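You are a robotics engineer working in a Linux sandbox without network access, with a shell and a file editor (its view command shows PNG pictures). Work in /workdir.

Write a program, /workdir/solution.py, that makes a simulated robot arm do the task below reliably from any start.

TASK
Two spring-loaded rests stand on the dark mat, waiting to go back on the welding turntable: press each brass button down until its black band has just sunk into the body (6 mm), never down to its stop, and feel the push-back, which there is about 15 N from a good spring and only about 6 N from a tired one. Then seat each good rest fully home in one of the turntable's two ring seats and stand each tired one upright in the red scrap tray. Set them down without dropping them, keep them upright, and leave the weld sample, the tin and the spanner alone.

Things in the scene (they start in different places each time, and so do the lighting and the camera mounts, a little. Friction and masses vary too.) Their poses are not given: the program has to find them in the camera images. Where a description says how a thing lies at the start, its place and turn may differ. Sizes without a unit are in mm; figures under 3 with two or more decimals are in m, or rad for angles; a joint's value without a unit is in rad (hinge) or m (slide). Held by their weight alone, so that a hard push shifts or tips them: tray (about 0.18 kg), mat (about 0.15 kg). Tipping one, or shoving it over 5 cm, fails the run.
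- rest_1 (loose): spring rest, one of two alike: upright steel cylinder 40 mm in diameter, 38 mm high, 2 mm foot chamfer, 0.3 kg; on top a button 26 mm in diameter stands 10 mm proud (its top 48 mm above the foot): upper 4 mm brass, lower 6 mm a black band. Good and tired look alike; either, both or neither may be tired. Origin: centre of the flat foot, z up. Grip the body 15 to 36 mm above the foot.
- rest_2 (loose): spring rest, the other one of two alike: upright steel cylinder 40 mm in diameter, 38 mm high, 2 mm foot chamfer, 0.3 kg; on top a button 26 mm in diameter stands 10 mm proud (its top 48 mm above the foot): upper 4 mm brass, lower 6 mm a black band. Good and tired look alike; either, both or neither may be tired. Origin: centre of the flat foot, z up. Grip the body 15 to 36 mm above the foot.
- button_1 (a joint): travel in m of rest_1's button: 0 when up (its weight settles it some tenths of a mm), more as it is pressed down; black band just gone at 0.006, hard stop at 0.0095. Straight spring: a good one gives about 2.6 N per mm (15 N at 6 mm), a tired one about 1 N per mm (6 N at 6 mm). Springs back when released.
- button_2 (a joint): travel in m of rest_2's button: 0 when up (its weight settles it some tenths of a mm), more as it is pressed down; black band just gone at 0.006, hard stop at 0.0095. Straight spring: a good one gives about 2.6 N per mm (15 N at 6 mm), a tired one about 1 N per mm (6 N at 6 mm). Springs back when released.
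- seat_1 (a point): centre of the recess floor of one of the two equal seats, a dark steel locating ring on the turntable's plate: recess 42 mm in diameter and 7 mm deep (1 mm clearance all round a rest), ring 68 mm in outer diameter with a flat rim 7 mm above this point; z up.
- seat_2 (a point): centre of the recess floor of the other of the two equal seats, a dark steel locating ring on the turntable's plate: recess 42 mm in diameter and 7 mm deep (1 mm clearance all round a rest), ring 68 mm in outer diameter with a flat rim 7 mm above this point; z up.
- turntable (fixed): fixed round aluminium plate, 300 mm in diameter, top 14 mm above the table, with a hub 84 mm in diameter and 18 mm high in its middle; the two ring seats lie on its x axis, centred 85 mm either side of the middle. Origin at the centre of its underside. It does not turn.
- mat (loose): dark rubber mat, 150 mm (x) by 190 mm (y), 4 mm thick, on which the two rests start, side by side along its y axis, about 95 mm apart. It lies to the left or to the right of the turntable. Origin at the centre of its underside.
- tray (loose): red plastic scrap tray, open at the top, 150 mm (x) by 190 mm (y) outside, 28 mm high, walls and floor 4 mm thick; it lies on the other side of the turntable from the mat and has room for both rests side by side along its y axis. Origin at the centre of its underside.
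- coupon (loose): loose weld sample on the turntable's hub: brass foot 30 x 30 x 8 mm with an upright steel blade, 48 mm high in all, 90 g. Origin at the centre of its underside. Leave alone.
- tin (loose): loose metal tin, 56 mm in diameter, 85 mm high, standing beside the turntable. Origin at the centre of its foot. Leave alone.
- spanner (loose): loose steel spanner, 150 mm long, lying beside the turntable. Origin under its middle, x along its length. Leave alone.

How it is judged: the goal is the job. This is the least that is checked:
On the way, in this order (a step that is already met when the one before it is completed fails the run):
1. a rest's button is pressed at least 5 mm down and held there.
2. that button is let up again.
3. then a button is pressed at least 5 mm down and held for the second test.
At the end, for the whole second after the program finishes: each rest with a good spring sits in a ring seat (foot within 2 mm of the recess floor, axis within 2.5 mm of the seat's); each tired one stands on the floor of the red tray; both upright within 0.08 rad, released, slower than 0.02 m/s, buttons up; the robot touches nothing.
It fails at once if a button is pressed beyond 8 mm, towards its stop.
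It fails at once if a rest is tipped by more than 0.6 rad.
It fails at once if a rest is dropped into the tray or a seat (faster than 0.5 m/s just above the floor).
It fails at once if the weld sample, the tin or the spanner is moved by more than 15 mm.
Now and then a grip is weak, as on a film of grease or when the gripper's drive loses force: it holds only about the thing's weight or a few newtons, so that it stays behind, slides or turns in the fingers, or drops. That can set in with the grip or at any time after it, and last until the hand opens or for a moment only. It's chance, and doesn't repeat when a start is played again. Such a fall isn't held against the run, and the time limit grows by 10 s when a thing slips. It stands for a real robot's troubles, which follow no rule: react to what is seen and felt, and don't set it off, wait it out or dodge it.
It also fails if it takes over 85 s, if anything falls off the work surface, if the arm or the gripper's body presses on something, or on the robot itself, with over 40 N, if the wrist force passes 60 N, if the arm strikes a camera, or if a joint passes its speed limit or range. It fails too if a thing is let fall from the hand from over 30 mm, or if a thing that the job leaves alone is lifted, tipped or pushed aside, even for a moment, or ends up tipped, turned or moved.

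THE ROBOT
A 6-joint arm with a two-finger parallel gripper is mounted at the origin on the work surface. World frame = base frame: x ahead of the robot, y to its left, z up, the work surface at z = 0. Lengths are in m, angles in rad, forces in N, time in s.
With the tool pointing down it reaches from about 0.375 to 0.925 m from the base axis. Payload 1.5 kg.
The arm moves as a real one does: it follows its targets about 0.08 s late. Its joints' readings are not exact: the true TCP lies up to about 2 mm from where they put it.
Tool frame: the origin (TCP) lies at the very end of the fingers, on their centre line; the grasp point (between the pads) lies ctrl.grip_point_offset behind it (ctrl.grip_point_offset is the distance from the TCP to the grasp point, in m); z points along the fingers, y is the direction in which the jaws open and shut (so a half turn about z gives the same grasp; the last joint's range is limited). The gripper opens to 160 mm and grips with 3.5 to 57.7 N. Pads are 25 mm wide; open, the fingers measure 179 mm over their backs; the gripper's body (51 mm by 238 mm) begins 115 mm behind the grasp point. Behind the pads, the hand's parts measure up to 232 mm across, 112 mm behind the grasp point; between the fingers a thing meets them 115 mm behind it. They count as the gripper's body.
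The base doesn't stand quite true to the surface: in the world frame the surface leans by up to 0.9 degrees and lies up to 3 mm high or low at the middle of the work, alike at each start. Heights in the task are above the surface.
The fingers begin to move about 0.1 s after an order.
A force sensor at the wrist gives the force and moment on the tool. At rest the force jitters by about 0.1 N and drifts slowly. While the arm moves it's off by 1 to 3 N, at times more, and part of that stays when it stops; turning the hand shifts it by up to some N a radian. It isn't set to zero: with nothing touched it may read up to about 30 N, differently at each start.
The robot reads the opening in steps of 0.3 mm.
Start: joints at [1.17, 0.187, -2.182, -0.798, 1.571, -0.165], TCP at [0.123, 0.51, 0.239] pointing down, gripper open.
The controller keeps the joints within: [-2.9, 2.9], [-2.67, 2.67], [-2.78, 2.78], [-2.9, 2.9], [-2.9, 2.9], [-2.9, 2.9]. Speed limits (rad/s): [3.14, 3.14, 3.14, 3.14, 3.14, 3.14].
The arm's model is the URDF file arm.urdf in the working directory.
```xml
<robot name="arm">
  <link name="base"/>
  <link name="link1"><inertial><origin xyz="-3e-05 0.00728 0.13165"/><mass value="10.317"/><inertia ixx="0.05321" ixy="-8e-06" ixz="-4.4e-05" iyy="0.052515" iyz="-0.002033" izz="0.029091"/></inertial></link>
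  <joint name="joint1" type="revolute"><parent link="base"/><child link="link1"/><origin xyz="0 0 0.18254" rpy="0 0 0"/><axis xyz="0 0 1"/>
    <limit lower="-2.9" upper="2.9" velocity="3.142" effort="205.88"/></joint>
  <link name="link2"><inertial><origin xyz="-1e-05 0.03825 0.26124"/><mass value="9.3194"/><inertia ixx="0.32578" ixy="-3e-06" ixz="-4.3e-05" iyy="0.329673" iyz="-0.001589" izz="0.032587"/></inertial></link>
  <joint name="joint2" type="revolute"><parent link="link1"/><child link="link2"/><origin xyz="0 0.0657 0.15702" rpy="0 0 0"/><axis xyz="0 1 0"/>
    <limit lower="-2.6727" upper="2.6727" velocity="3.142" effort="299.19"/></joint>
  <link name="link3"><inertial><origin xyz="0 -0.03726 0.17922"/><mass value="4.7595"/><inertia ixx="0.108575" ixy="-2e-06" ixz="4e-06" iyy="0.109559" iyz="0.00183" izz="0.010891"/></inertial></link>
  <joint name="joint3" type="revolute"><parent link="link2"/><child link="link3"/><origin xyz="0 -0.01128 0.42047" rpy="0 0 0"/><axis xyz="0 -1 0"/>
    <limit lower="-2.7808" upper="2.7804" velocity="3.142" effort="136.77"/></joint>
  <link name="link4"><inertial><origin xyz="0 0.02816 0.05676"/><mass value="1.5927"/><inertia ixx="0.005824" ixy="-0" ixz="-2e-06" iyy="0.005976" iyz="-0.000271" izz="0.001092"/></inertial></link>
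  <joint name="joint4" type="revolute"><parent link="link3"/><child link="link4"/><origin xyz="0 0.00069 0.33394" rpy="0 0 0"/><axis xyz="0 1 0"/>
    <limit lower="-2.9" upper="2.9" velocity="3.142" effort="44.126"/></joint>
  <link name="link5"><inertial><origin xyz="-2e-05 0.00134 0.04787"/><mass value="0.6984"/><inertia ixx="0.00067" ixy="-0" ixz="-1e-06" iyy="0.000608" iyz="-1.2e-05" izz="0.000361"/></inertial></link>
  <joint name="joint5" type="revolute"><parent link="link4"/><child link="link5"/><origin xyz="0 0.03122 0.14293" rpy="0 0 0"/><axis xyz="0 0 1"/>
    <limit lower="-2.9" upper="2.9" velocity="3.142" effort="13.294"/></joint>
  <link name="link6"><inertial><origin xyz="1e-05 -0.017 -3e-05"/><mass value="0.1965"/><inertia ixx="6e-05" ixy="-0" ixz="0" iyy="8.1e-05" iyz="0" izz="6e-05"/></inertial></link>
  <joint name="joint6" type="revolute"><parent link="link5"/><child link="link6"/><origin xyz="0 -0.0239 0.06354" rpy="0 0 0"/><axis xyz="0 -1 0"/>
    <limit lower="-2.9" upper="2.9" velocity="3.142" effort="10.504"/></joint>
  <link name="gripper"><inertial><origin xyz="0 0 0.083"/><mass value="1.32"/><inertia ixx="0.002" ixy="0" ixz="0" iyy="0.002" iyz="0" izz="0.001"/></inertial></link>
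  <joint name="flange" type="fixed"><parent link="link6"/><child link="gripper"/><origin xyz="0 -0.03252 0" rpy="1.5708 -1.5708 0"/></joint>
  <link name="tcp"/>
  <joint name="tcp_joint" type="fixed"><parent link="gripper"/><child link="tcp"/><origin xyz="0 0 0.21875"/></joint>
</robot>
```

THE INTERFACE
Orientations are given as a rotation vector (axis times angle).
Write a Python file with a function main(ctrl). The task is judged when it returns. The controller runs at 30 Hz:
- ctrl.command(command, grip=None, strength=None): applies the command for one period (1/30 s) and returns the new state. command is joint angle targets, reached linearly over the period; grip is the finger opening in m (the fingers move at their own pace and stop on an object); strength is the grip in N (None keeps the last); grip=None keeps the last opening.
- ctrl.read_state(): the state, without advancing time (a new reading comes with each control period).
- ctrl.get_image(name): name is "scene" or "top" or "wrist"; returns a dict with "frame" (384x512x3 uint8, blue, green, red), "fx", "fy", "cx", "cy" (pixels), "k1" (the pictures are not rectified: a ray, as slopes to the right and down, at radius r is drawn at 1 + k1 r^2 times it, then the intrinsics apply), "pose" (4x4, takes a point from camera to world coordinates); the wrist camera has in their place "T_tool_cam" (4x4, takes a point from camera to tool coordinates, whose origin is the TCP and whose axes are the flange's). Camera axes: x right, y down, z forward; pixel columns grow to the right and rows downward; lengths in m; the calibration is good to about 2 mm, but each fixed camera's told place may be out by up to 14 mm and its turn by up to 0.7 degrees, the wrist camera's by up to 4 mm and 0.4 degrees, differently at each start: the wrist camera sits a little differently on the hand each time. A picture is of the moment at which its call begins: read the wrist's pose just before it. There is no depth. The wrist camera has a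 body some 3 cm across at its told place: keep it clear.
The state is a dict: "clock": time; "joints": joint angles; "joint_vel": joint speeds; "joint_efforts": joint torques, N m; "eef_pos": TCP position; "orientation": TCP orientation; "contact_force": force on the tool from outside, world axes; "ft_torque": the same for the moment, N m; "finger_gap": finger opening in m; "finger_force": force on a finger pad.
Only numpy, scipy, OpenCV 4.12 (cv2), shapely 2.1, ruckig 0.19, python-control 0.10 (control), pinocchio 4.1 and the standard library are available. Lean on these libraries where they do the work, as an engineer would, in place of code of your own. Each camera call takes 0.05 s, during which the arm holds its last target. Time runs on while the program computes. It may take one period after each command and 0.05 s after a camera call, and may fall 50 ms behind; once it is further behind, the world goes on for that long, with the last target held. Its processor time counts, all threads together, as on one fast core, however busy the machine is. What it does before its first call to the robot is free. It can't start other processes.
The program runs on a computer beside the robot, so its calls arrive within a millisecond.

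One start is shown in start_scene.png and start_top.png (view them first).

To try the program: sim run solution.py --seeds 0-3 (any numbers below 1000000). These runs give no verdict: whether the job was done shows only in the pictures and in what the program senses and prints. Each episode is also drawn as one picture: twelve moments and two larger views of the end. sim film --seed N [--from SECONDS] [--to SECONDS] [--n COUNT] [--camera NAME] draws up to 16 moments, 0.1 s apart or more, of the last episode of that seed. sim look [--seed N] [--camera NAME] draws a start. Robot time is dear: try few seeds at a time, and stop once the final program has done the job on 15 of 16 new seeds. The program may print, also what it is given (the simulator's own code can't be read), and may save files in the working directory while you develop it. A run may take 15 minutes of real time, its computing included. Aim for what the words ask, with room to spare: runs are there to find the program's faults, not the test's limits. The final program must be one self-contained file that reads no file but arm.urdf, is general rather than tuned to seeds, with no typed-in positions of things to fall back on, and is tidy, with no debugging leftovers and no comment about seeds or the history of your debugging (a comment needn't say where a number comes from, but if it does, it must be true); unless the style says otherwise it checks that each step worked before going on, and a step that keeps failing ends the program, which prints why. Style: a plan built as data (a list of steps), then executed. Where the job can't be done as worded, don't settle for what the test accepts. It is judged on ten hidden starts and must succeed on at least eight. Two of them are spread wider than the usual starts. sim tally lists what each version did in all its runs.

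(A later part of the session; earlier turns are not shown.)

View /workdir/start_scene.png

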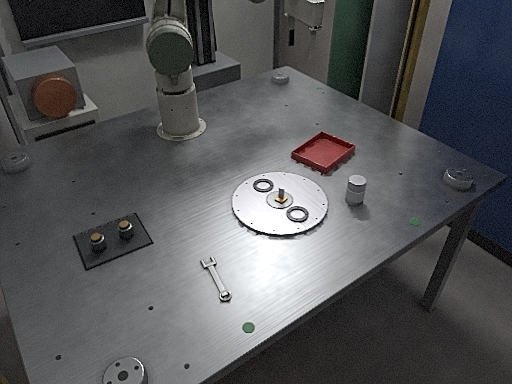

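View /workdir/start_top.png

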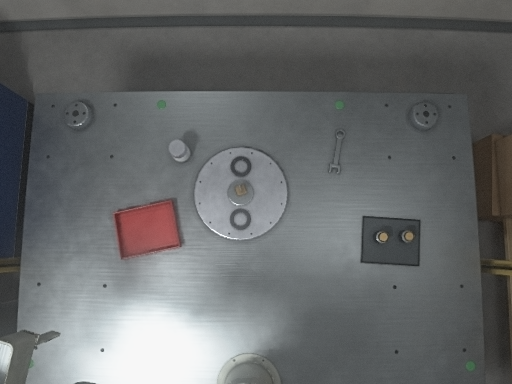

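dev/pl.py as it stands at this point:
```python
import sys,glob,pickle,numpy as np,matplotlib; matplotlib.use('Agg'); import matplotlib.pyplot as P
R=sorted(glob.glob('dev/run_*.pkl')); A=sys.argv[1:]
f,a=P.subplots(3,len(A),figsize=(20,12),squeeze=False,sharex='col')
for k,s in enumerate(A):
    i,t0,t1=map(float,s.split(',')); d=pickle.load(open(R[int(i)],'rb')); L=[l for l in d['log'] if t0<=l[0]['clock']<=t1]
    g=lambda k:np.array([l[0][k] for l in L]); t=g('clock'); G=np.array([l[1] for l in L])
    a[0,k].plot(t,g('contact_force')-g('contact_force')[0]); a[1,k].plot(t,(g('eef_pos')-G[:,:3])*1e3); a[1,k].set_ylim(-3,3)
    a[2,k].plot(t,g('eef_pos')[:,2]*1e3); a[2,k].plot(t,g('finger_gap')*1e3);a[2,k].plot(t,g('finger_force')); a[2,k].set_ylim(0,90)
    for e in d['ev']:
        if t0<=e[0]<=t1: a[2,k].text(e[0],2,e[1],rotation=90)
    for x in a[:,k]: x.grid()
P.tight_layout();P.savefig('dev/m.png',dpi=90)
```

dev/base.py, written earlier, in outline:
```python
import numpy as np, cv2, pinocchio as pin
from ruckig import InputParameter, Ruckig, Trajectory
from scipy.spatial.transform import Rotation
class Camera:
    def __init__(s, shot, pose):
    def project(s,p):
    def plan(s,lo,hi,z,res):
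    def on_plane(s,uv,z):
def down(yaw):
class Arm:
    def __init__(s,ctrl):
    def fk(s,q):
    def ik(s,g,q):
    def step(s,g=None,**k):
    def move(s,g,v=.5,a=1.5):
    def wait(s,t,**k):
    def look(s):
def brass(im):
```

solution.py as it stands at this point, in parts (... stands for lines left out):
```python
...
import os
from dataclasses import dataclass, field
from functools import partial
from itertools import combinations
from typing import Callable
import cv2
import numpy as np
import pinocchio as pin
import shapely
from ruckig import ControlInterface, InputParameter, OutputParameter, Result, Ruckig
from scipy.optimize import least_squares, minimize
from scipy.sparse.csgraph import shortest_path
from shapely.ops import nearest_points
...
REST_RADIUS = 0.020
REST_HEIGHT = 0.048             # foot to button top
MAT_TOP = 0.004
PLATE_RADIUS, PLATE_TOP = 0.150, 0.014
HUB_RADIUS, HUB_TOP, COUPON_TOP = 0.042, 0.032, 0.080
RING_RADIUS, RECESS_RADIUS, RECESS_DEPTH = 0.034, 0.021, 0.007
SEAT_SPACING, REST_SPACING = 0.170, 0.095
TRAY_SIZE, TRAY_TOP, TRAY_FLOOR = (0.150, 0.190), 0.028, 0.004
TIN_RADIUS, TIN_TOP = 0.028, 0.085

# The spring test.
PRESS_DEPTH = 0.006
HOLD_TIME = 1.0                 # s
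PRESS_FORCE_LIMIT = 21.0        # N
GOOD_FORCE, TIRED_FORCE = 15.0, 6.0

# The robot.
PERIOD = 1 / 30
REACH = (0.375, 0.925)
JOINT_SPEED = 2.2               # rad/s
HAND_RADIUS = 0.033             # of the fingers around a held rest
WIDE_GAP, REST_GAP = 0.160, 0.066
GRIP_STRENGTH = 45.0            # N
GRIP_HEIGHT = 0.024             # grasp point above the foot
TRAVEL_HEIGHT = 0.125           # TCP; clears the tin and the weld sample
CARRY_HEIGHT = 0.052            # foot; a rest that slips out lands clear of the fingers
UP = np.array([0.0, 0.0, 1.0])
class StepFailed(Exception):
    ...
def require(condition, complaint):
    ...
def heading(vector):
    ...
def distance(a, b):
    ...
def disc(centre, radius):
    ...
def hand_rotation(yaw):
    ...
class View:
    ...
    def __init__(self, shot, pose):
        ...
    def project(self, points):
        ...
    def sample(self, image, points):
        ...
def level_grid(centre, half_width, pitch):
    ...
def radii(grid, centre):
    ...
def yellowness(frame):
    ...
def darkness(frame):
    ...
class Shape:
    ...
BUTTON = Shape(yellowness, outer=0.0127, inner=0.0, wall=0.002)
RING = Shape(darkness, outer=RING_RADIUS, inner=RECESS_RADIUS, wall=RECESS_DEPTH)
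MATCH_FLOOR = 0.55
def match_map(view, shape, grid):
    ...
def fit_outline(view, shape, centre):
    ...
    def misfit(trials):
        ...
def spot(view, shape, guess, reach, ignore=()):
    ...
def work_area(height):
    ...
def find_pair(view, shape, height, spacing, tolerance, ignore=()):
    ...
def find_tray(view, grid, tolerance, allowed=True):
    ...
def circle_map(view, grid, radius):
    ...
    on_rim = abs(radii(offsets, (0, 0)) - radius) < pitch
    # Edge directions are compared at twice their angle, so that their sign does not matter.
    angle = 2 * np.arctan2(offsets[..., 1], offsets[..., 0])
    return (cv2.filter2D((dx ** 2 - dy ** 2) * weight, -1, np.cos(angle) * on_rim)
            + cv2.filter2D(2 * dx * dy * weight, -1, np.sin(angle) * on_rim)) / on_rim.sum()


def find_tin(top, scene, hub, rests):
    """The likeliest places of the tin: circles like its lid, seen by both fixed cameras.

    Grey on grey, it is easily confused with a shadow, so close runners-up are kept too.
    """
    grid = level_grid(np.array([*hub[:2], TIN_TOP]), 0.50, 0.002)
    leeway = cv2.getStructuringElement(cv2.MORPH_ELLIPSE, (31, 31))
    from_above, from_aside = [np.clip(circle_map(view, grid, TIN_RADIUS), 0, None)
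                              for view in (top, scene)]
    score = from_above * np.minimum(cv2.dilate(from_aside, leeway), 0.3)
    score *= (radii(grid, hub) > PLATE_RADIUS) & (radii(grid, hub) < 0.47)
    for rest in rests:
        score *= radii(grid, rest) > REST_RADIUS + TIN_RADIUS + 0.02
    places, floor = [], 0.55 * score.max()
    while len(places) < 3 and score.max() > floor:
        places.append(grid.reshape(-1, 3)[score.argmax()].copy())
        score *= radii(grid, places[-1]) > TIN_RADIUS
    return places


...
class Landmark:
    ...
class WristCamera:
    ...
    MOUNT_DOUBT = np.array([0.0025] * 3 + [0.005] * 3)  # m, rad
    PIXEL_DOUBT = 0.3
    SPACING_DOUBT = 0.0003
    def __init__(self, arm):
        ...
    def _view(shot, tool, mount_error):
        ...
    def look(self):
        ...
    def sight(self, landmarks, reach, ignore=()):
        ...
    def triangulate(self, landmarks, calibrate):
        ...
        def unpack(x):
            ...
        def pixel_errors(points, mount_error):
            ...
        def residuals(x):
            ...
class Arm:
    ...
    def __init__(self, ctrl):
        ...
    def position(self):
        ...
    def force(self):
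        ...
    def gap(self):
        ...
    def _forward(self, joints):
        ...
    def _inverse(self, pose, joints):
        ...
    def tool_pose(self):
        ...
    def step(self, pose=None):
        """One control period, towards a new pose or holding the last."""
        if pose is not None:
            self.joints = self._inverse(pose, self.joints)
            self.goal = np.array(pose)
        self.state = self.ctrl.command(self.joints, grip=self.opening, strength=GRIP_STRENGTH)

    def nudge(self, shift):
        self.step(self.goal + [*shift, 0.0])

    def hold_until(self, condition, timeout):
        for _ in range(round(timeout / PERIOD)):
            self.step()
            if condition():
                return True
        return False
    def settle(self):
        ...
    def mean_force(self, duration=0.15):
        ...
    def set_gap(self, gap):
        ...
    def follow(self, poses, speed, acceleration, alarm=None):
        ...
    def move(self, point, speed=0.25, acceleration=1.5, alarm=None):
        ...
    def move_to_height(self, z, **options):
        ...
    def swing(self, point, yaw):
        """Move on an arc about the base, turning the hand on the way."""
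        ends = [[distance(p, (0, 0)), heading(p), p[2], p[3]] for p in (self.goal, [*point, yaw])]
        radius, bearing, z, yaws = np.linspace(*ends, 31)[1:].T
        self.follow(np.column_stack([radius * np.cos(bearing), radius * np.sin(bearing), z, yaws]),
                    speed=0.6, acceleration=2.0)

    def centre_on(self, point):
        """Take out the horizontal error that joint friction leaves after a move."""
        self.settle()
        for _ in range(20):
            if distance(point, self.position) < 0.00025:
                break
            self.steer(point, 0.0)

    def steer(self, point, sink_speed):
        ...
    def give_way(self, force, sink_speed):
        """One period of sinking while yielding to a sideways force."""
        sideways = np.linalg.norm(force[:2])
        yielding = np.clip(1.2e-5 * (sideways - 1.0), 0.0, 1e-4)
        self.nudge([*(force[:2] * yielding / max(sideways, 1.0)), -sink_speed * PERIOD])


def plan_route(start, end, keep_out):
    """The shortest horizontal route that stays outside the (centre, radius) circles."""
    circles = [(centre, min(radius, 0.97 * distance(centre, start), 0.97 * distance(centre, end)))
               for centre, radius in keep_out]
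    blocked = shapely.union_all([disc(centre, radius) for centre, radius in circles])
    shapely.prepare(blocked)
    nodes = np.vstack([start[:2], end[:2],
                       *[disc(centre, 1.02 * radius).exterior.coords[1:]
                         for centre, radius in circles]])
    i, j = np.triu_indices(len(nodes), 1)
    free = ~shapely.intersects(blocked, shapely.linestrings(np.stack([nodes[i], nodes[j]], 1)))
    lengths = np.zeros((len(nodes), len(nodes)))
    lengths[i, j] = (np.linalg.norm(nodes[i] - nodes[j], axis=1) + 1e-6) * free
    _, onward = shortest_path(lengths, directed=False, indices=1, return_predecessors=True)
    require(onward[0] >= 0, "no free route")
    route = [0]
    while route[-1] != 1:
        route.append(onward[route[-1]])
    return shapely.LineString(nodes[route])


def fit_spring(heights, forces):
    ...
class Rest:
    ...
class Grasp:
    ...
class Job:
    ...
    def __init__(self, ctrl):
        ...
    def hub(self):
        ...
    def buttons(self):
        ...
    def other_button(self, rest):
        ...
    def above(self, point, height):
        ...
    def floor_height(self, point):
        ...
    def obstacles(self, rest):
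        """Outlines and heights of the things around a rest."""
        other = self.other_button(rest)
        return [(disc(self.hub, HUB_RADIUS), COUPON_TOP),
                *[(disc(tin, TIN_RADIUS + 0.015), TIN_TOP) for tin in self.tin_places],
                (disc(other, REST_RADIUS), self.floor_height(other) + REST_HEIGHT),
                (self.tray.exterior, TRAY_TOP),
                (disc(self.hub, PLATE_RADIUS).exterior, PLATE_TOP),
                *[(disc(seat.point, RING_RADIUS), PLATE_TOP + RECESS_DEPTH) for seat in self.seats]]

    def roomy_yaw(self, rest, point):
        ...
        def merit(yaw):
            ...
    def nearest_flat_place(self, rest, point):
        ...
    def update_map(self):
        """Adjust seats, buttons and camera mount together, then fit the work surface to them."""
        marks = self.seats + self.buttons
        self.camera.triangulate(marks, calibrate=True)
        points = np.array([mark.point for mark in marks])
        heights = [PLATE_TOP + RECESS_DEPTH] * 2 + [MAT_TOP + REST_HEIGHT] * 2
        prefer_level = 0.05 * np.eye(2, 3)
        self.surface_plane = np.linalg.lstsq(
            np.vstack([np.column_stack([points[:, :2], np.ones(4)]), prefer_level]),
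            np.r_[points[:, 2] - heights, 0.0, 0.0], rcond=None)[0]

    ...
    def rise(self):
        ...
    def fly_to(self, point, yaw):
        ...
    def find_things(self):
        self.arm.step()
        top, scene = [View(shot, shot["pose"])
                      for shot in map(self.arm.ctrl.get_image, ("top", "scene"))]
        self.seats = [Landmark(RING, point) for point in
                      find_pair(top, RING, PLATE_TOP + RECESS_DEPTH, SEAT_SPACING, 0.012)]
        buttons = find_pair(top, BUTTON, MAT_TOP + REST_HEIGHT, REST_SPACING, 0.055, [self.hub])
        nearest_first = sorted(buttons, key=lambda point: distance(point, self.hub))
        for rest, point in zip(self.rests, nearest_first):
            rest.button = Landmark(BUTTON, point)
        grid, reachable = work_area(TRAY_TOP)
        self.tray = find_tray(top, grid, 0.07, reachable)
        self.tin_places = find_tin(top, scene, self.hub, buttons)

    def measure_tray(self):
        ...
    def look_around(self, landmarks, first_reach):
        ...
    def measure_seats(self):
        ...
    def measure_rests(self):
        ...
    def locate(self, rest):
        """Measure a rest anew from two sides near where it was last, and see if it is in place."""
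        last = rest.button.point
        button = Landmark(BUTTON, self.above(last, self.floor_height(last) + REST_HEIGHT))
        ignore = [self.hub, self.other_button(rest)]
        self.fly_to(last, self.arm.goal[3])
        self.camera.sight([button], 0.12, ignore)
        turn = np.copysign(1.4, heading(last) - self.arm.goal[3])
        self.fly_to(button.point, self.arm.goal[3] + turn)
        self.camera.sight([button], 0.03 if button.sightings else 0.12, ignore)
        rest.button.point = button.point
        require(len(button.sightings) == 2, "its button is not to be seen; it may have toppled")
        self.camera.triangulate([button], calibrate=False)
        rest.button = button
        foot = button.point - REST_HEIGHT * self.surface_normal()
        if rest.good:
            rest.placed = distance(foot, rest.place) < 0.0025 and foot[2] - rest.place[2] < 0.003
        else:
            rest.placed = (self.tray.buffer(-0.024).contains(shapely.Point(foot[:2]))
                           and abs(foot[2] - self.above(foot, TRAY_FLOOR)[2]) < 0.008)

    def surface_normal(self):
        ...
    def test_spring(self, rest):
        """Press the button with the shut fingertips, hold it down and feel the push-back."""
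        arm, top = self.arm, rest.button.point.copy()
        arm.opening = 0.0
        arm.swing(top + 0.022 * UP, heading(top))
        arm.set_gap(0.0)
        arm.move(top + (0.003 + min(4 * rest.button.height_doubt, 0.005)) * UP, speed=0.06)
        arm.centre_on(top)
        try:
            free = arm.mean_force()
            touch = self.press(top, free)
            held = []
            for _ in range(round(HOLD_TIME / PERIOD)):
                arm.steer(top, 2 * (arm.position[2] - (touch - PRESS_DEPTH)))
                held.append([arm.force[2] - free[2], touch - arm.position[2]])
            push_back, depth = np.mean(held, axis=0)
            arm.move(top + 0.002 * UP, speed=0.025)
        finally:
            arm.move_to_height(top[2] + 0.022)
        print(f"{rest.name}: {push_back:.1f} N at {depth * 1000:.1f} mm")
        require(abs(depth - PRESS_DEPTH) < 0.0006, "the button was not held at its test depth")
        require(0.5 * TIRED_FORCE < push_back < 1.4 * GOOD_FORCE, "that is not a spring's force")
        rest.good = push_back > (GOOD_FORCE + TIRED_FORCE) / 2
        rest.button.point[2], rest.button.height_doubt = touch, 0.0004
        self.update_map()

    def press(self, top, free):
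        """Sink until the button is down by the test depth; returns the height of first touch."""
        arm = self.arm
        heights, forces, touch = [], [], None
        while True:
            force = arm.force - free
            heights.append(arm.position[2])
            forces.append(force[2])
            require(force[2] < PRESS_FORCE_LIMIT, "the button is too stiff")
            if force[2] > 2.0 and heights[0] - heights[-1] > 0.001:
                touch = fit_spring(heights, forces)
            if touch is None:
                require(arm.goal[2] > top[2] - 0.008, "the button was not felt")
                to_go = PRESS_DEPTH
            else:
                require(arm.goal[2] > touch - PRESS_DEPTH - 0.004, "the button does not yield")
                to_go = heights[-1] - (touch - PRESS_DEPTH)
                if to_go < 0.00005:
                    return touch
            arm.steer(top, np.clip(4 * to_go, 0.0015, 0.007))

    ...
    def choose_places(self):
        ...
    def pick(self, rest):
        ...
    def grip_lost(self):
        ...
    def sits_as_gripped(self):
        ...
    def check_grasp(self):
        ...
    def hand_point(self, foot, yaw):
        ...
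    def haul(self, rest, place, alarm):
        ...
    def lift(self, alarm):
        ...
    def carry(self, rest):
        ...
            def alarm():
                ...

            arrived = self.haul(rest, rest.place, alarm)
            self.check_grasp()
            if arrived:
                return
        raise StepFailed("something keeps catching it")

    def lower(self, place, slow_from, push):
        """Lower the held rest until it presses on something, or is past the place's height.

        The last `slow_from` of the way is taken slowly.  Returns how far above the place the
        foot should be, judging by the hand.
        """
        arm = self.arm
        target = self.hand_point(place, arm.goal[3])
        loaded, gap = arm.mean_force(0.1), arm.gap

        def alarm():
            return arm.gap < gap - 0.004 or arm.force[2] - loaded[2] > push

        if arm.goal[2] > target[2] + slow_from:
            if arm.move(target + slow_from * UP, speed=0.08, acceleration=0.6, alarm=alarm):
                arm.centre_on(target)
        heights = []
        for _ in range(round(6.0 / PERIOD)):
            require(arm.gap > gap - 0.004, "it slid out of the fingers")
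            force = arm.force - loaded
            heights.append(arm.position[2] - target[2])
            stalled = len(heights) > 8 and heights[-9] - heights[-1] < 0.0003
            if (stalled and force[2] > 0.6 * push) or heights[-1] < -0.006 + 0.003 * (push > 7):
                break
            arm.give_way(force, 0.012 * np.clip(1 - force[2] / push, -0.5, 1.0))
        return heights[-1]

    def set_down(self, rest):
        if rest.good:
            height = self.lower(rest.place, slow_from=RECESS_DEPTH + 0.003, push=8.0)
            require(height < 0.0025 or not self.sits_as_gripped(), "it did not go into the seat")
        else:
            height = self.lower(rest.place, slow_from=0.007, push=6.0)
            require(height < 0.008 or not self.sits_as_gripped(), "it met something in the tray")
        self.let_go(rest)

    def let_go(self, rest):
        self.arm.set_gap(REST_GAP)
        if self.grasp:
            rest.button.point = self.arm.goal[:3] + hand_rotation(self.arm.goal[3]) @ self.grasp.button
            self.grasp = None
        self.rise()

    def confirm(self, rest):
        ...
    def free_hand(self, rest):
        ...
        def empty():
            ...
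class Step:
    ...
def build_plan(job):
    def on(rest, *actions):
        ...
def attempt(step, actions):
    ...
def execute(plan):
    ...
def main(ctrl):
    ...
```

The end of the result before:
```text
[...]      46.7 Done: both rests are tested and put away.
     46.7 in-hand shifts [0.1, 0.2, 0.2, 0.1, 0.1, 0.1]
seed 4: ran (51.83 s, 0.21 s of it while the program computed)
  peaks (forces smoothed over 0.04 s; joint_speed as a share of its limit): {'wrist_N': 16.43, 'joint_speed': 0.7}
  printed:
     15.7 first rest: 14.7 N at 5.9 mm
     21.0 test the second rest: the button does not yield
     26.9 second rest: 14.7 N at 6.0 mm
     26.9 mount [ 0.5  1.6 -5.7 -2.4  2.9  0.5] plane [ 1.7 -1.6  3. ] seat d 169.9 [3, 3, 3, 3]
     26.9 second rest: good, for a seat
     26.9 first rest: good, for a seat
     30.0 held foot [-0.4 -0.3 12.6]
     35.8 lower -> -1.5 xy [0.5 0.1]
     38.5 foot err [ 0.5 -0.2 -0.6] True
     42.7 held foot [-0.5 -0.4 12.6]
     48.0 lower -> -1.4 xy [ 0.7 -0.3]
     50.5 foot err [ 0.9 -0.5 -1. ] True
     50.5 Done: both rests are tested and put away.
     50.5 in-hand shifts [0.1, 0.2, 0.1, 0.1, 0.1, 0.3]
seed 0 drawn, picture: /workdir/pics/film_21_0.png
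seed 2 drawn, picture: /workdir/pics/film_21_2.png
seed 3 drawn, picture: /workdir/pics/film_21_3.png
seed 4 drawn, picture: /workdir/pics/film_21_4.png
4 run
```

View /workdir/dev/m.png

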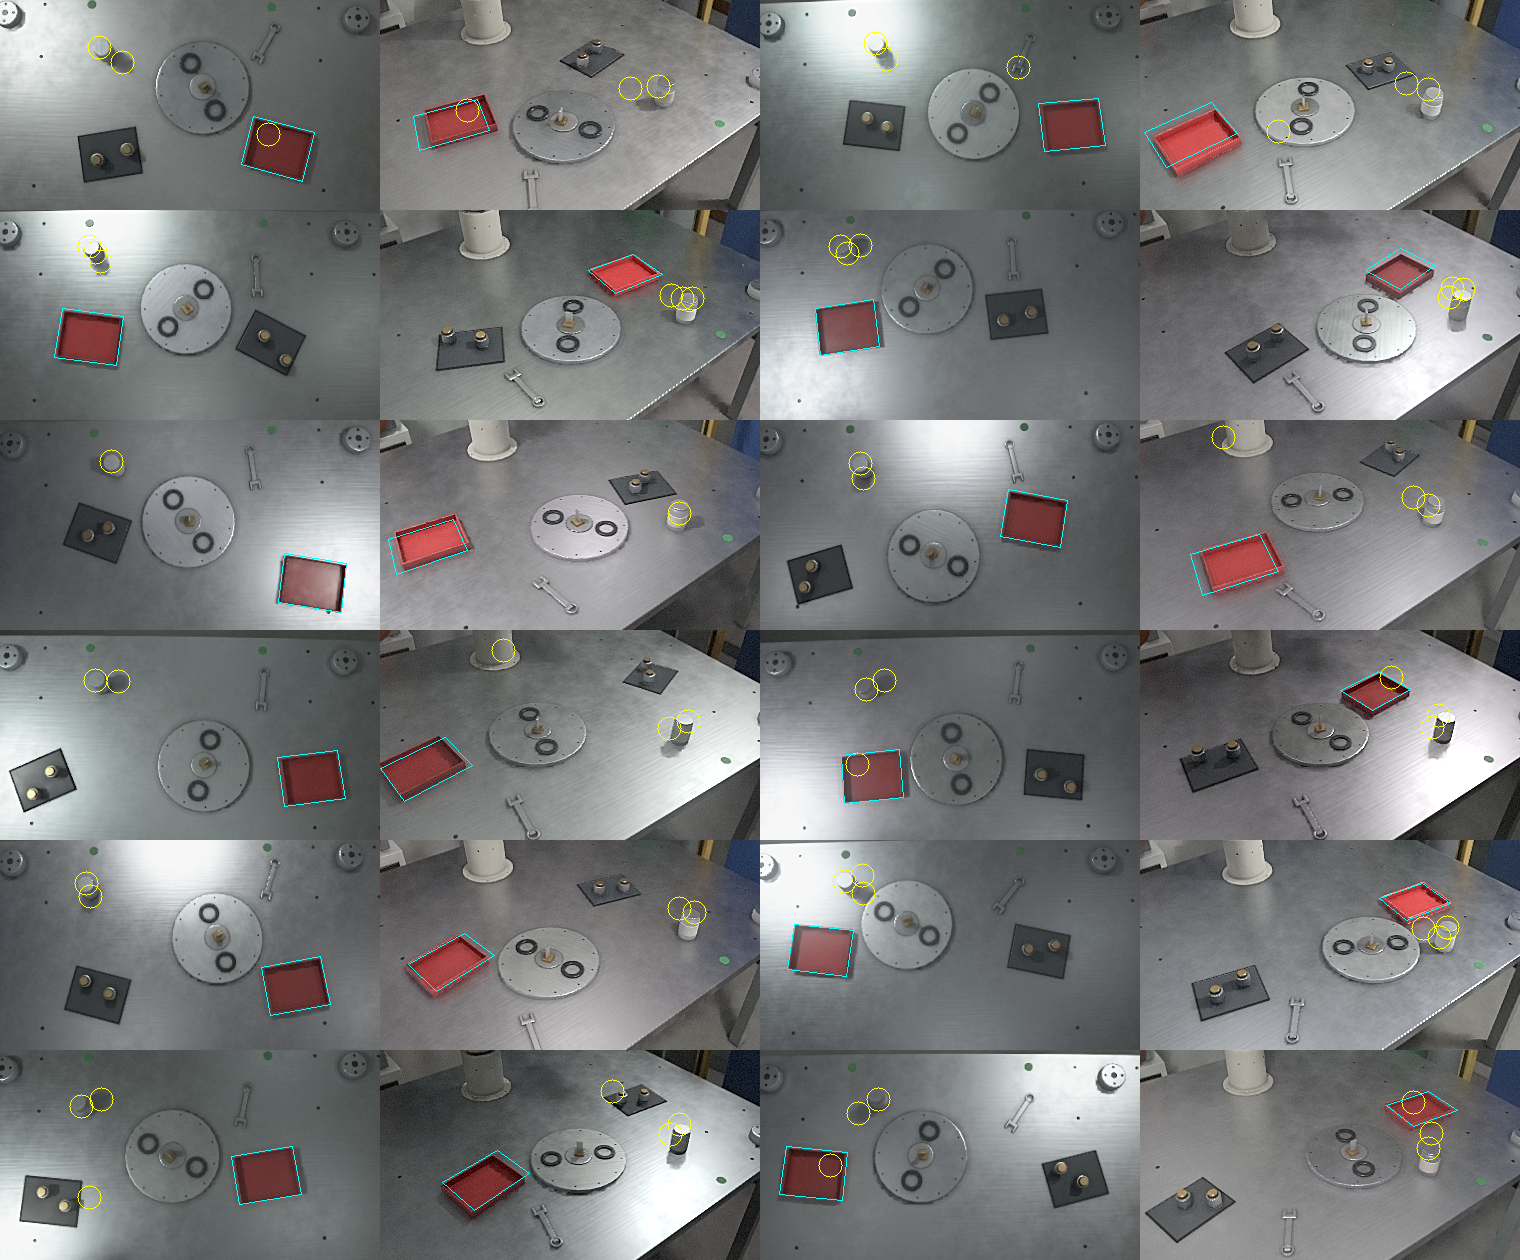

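```bash
cd /workdir; python dev/pl.py 0,16.5,28 3,12,27 1,43,46.5; python - <<'E'
import sys,glob,pickle,numpy as np; sys.path.insert(0,'dev')
from base import *
np.set_printoptions(precision=2,suppress=True,linewidth=170)
d=pickle.load(open(sorted(glob.glob('dev/run_*.pkl'))[0],'rb'))
class C:
    def read_state(s): return d['log'][0][0]
a=Arm(C()); L=[l for l in d['log'] if 18.1<l[0]['clock']<21][::5]; s0=L[0][0]
for s,g,_ in L:
    q=a.ik(g,s['joints']); print('%.2f'%s['clock'],(s['joints']-q)*1e3,(s['joints']-s0['joints'])[1:4]*1e3,(s['joint_efforts']-s0['joint_efforts'])[1:4],s['contact_force']-s0['contact_force'],(s['eef_pos']-s0['eef_pos'])*1e3)
E
```

View /workdir/dev/m.png

```text
18.13 [ 0.04 -1.39 -1.43  0.92  0.01 -0.07] [0. 0. 0.] [0. 0. 0.] [0. 0. 0.] [0. 0. 0.]
18.30 [-0.19 -1.18  0.01  1.35  0.02 -0.3 ] [ 3.08  1.44 -2.44] [-0.14 -0.34  0.01] [ 0.35 -0.23 -0.01] [ 0.48 -0.44 -0.92]
18.47 [-0.41 -1.19  0.55  1.41  0.01 -0.5 ] [ 5.78  1.42 -5.65] [-0.01 -1.5   0.04] [-0.11 -0.01  0.5 ] [ 0.56 -0.51 -1.91]
18.63 [-0.62 -1.42  1.35  1.54 -0.11 -0.27] [ 8.18  1.35 -9.03] [ 0.9  -3.74  0.02] [-1.27  1.05  2.36] [ 0.7  -0.66 -2.71]
18.80 [-0.85 -1.67  1.4   0.8  -0.16 -0.21] [ 10.51   0.3  -13.43] [ 2.08 -3.95  0.44] [-1.48  1.29  4.49] [ 0.64 -0.61 -3.56]
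18.97 [-1.1  -1.9   1.41  0.04 -0.17 -0.2 ] [ 12.91  -0.6  -17.73] [ 3.11 -4.62  0.86] [-1.48  1.22  6.56] [ 0.62 -0.59 -4.43]
19.13 [-1.12 -2.25  1.64 -0.47 -0.6  -0.2 ] [ 15.19  -1.28 -21.78] [ 4.17 -4.88  1.02] [-2.25  1.37  8.64] [ 0.66 -0.6  -5.2 ]
19.30 [-1.17 -2.62  1.85 -1.   -0.93 -0.2 ] [ 17.44  -2.03 -25.89] [ 5.09 -5.15  1.22] [-3.14  1.76 10.5 ] [ 0.69 -0.6  -5.97]
19.47 [-1.24 -2.49  2.1  -1.97 -1.22 -0.2 ] [ 19.51  -2.81 -29.84] [ 5.47 -5.45  1.43] [-3.68  1.86 12.2 ] [ 0.7  -0.61 -6.67]
19.63 [-1.31 -2.42  2.37 -2.78 -1.49 -0.21] [ 20.63  -3.63 -32.78] [ 6.25 -5.72  1.6 ] [-3.6   1.96 13.18] [ 0.7  -0.59 -7.  ]
19.80 [-1.38 -2.44  2.62 -3.4  -1.7  -0.22] [ 21.27  -4.43 -35.11] [ 6.61 -6.05  1.73] [-3.55  1.64 13.63] [ 0.69 -0.56 -7.16]
19.97 [-1.45 -2.48  2.87 -3.91 -1.96 -0.23] [ 21.7   -5.19 -37.11] [ 6.9  -6.34  1.93] [-3.34  1.12 13.95] [ 0.67 -0.54 -7.25]
20.13 [-1.5  -2.56  3.11 -4.35 -2.18 -0.23] [ 22.03  -5.9  -38.91] [ 7.15 -6.63  2.05] [-3.18  0.86 14.05] [ 0.65 -0.51 -7.3 ]
20.30 [-1.57 -2.63  3.34 -4.76 -2.4  -0.25] [ 22.34  -6.57 -40.61] [ 7.32 -6.9   2.18] [-2.98  0.51 14.2 ] [ 0.63 -0.48 -7.35]
20.47 [-1.63 -2.71  3.56 -5.14 -2.6  -0.25] [ 22.66  -7.2  -42.22] [ 7.51 -7.16  2.3 ] [-2.77  0.06 14.24] [ 0.61 -0.46 -7.41]
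20.63 [-1.68 -2.8   3.77 -5.5  -2.8  -0.27] [ 22.99  -7.78 -43.79] [ 7.72 -7.43  2.44] [-2.49 -0.24 14.32] [ 0.61 -0.44 -7.46]
20.80 [-1.7  -2.6   3.84 -6.25 -3.   -0.24] [ 23.33  -8.33 -45.31] [ 7.63 -7.61  2.58] [-2.36 -0.45 14.58] [ 0.6  -0.42 -7.53]
20.97 [ -1.95  24.17   4.89 -29.82  -2.41  -0.21] [ 17.22  -8.48 -37.2 ] [-27.65  -8.5    4.77] [ 2.41 -4.35  7.81] [ 0.22 -0.07 -5.53]
```

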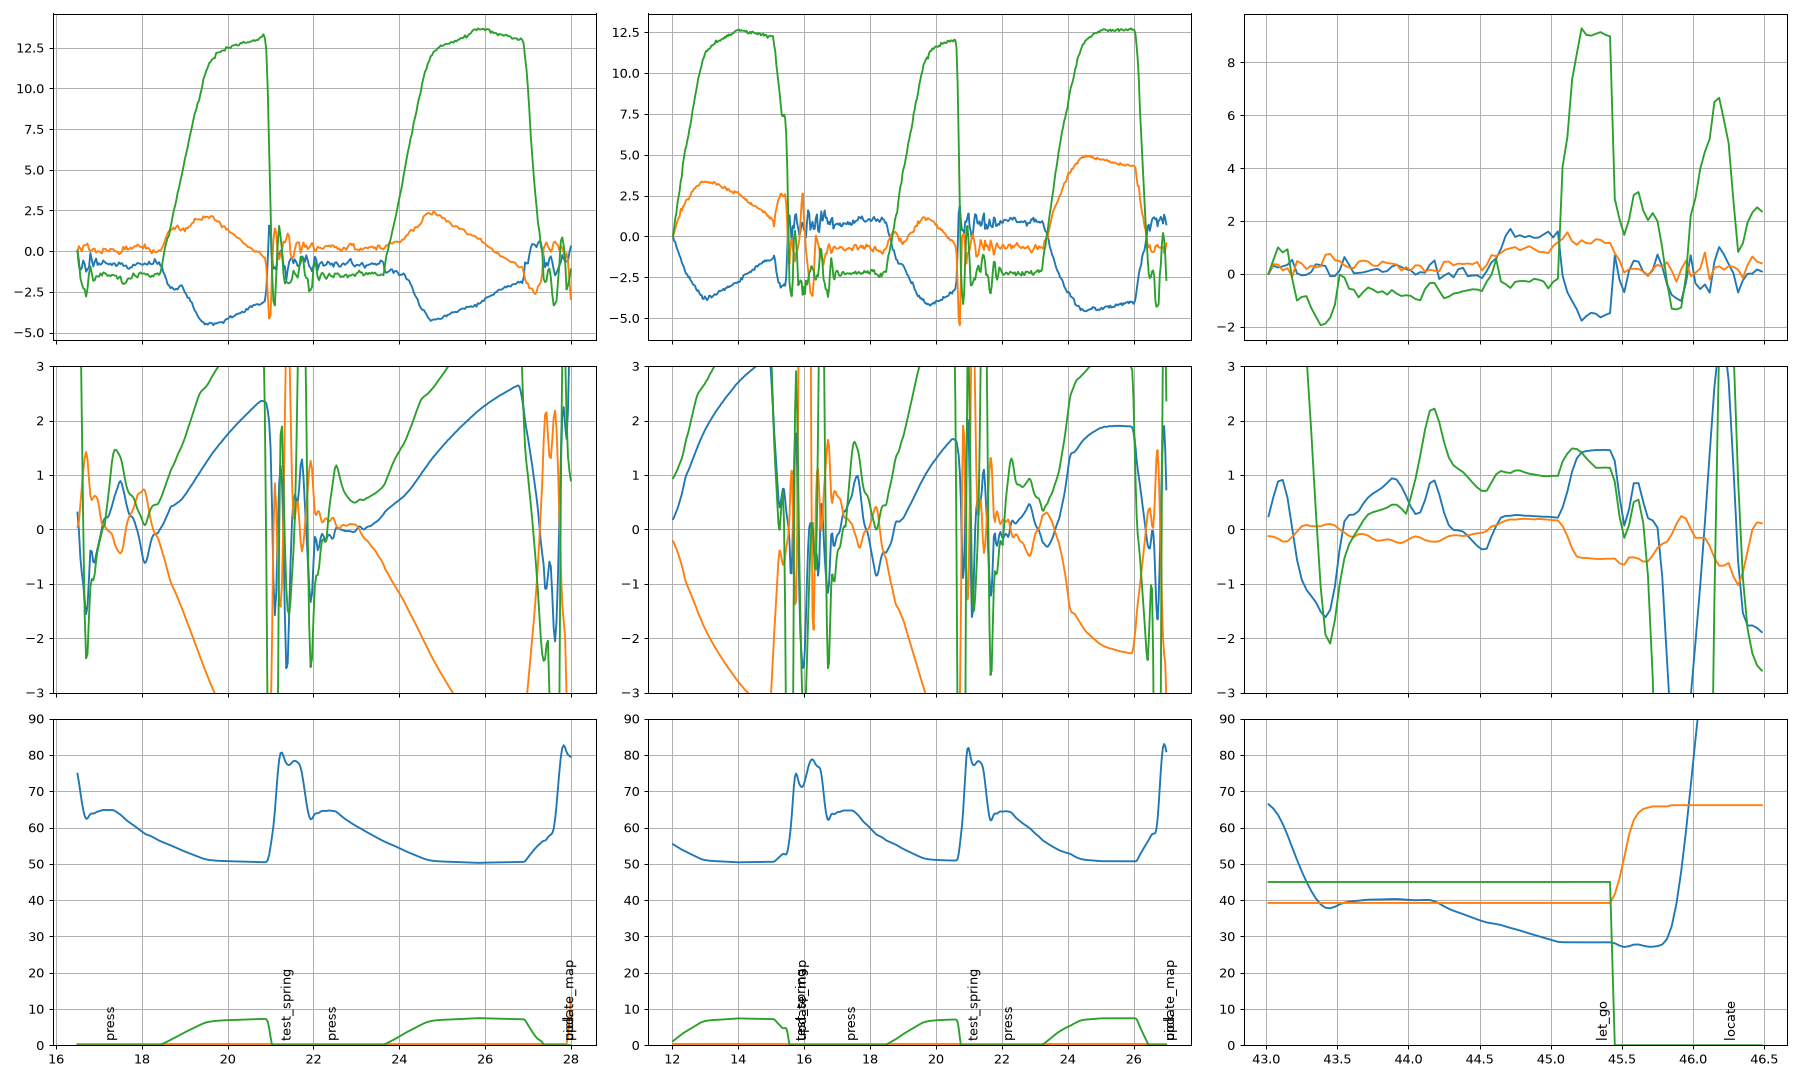

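```bash
cd /workdir; python - <<'E'
s=open('solution.py').read()
def rep(a,b,n=1):
    global s
    assert s.count(a)==n,(a,s.count(a)); s=s.replace(a,b)
a=s.index('    def centre_on'); b=s.index('def plan_route')
s=s[:a]+'''    def sink(self, speed, sideways=(0.0, 0.0)):
        """One period of moving down, with a small shift to the side."""
        self.step(self.goal + [*sideways, -speed * PERIOD, 0.0])


'''+s[b:]
rep('''    def nudge(self, shift):
        self.step(self.goal + [*shift, 0.0])

''','')
rep('arm.steer(top, 2 * (','arm.sink(2 * (')
rep('arm.steer(top, np.clip(4 * to_go, 0.0015, 0.007))','arm.sink(np.clip(5 * to_go, 0.002, 0.007))')
rep('''        arm.move(top + (0.003 + min(4 * rest.button.height_doubt, 0.005)) * UP, speed=0.06)
        arm.centre_on(top)
''','''        arm.move(top + 0.008 * UP, speed=0.06, acceleration=0.4)
        arm.settle()
''')
rep('PRESS_DEPTH = 0.006\n','PRESS_DEPTH = 0.0062            # the black band is just gone\n')
rep('prefer_level = 0.05','prefer_level = 0.15')
a=s.index('    def lower(self'); b=s.index('    def let_go')
s=s[:a]+'''    def lower(self, place, slow_from, push):
        """Lower the held rest until it presses on something, slowly for the last `slow_from`.

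        In the air the hand is steered over the place; in contact it yields sideways, so that the
        chamfer can guide the foot.  Returns the foot's height above the place, going by the hand.
        """
        arm = self.arm
        target = self.hand_point(place, arm.goal[3])
        loaded, gap = arm.mean_force(0.1), arm.gap
        heights, speed = [], 0.0
        for _ in range(round(8.0 / PERIOD)):
            require(arm.gap > gap - 0.004, "it slid out of the fingers")
            force = arm.force - loaded
            heights.append(arm.position[2] - target[2])
            stalled = len(heights) > 9 and heights[-10] - heights[-1] < 0.0003
            if (stalled and force[2] > 0.6 * push) or heights[-1] < -0.009:
                return heights[-1]
            if np.linalg.norm(force) < 1.5:
                sideways = 0.05 * (target - arm.position)[:2]
                speed = min(speed + 0.4 * PERIOD,
                            np.clip(0.012 + 3 * (arm.goal[2] - target[2] - slow_from), 0.012, 0.06))
            else:
                sideways = np.clip(1.5e-5 * force[:2], -1e-4, 1e-4)
                speed = 0.012 * np.clip(1 - force[2] / push, -0.5, 1.0)
            arm.sink(speed, sideways)
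        raise StepFailed("it does not come to rest")

    def set_down(self, rest):
        """Lower the rest into its place.  If it slid up in the fingers, it is standing too."""
        if rest.good:
            down = self.lower(rest.place, slow_from=RECESS_DEPTH + 0.003, push=8.0) < 0.0025
        else:
            down = self.lower(rest.place, slow_from=0.007, push=6.0) < 0.010
        require(down or not self.sits_as_gripped(), "it stopped short of the floor")
        self.let_go(rest)

'''+s[b:]
rep("TRAY_FLOOR)[2]) < 0.008)","TRAY_FLOOR)[2]) < 0.010)")
rep('''def find_tin(top, scene, hub, rests):''','def find_tin(top, scene, hub, rests, tray):')
rep('''< 0.47)
''','''< 0.47)
    score *= radii(grid, (0, 0)) > REACH[0]
    score *= ~shapely.contains_xy(tray.buffer(0.01), grid[..., 0], grid[..., 1])
''')
rep('self.hub, buttons)','self.hub, buttons, self.tray)')
rep('disc(tin, TIN_RADIUS + 0.015)','disc(tin, TIN_RADIUS + 0.008)')
open('solution.py','w').write(s)
E
cat > dev/inj_off.py <<'E'
_cp=Job.choose_places
def _cp2(self):
    _cp(self)
    for r,o in zip(self.rests,([.0022,0,0],[0,-.0022,0])): r.place=r.place+o
Job.choose_places=_cp2
_lo=Job.locate
def _lo2(self,r):
    if r.good: r.place=min((s.point-RECESS_DEPTH*UP for s in self.seats),key=lambda p:distance(p,r.place))
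    _lo(self,r)
Job.locate=_lo2
E
rm dev/run_*; cat solution.py dev/wrap.py dev/inj_off.py > dev_run.py; sim run dev_run.py --seeds 2,4;  python dev/pl.py 0,10,22 0,27,33 1,27,34 1,39,48
```

View /workdir/dev/m.png

```text
seed 2: ran (61.61 s, 0.29 s of it while the program computed)
  peaks (forces smoothed over 0.04 s; joint_speed as a share of its limit): {'wrist_N': 19.74, 'joint_speed': 0.7}
  printed:
     15.5 first rest: 17.3 N at 6.3 mm
     21.4 second rest: 16.1 N at 6.3 mm
     21.4 mount [ 0.4 -1.4 -3.6  1.2 -0.7 -0.4] plane [ 1.1 -3.3  1.9] seat d 169.9 [3, 3, 3, 3]
     21.4 second rest: good, for a seat
     21.4 first rest: good, for a seat
     24.6 held foot [-0.4 -0.5 12.6]
     29.5 lower -> 6.4 xy [2.1 0.2]
     29.7 put the first rest away: it stopped short of the floor
     34.6 lower -> -1.2 xy [1.6 0. ]
     37.2 foot err [59.  22.2 -0.8] False
     40.6 held foot [-1.2 -0.3 12.6]
     45.4 lower -> -0.2 xy [-0.3 -0. ]
     48.0 foot err [-0.  -0.2 -0.8] True
     52.3 held foot [-0.6 -0.5 12.6]
     57.7 lower -> -1.3 xy [1.1 1.8]
     60.2 foot err [ 1.8 -0.5 -0.9] True
     60.2 Done: both rests are tested and put away.
     60.2 in-hand shifts [0.1, 0.1, 0.1, 0.1, 0.2, 0.1, 0.3, 0.0, 0.1, 0.1]
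seed 4: ran (75.86 s, 0.28 s of it while the program computed)
  peaks (forces smoothed over 0.04 s; joint_speed as a share of its limit): {'wrist_N': 19.61, 'joint_speed': 0.7}
  printed:
     15.0 first rest: 16.7 N at 6.3 mm
     21.0 second rest: 17.3 N at 6.3 mm
     21.0 mount [ 0.3  1.7 -5.  -1.7  3.6  0.7] plane [ 0.9 -2.4  2.8] seat d 169.9 [3, 3, 3, 3]
     21.0 second rest: good, for a seat
     21.0 first rest: good, for a seat
     24.2 held foot [-0.2 -0.3 12.6]
     29.1 lower -> 5.1 xy [-0.   0.1]
     29.3 put the first rest away: it stopped short of the floor
     34.2 lower -> -1.4 xy [ 1.5 -0. ]
     36.7 foot err [58.  23.2 -1.1] False
     40.1 held foot [-0.7 -0.2 12.6]
     45.1 lower -> -0.6 xy [ 0.2 -0.1]
     47.6 foot err [ 0.4 -0.1 -0.5] True
     51.8 held foot [-0.3 -0.6 12.6]
     56.6 lower -> 3.5 xy [1.1 1.2]
     56.9 put the second rest away: it stopped short of the floor
     61.8 lower -> -0.8 xy [ 1.3 -0.9]
     64.4 foot err [-36.7 -50.1  -1.3] False
     67.4 held foot [-0.5 -0.3 12.6]
     71.9 lower -> -1.8 xy [ 1.  -0.1]
     74.5 foot err [ 1.2 -0.1 -0.8] True
     74.5 Done: both rests are tested and put away.
     74.5 in-hand shifts [0.0, 0.1, 0.1, 0.2, 0.2, 0.3, 0.3, 0.0, 0.0, 0.3, 0.1, 0.1, 0.0, 0.1]
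seed 2 drawn, picture: /workdir/pics/film_23_2.png
seed 4 drawn, picture: /workdir/pics/film_23_4.png
2 run
```

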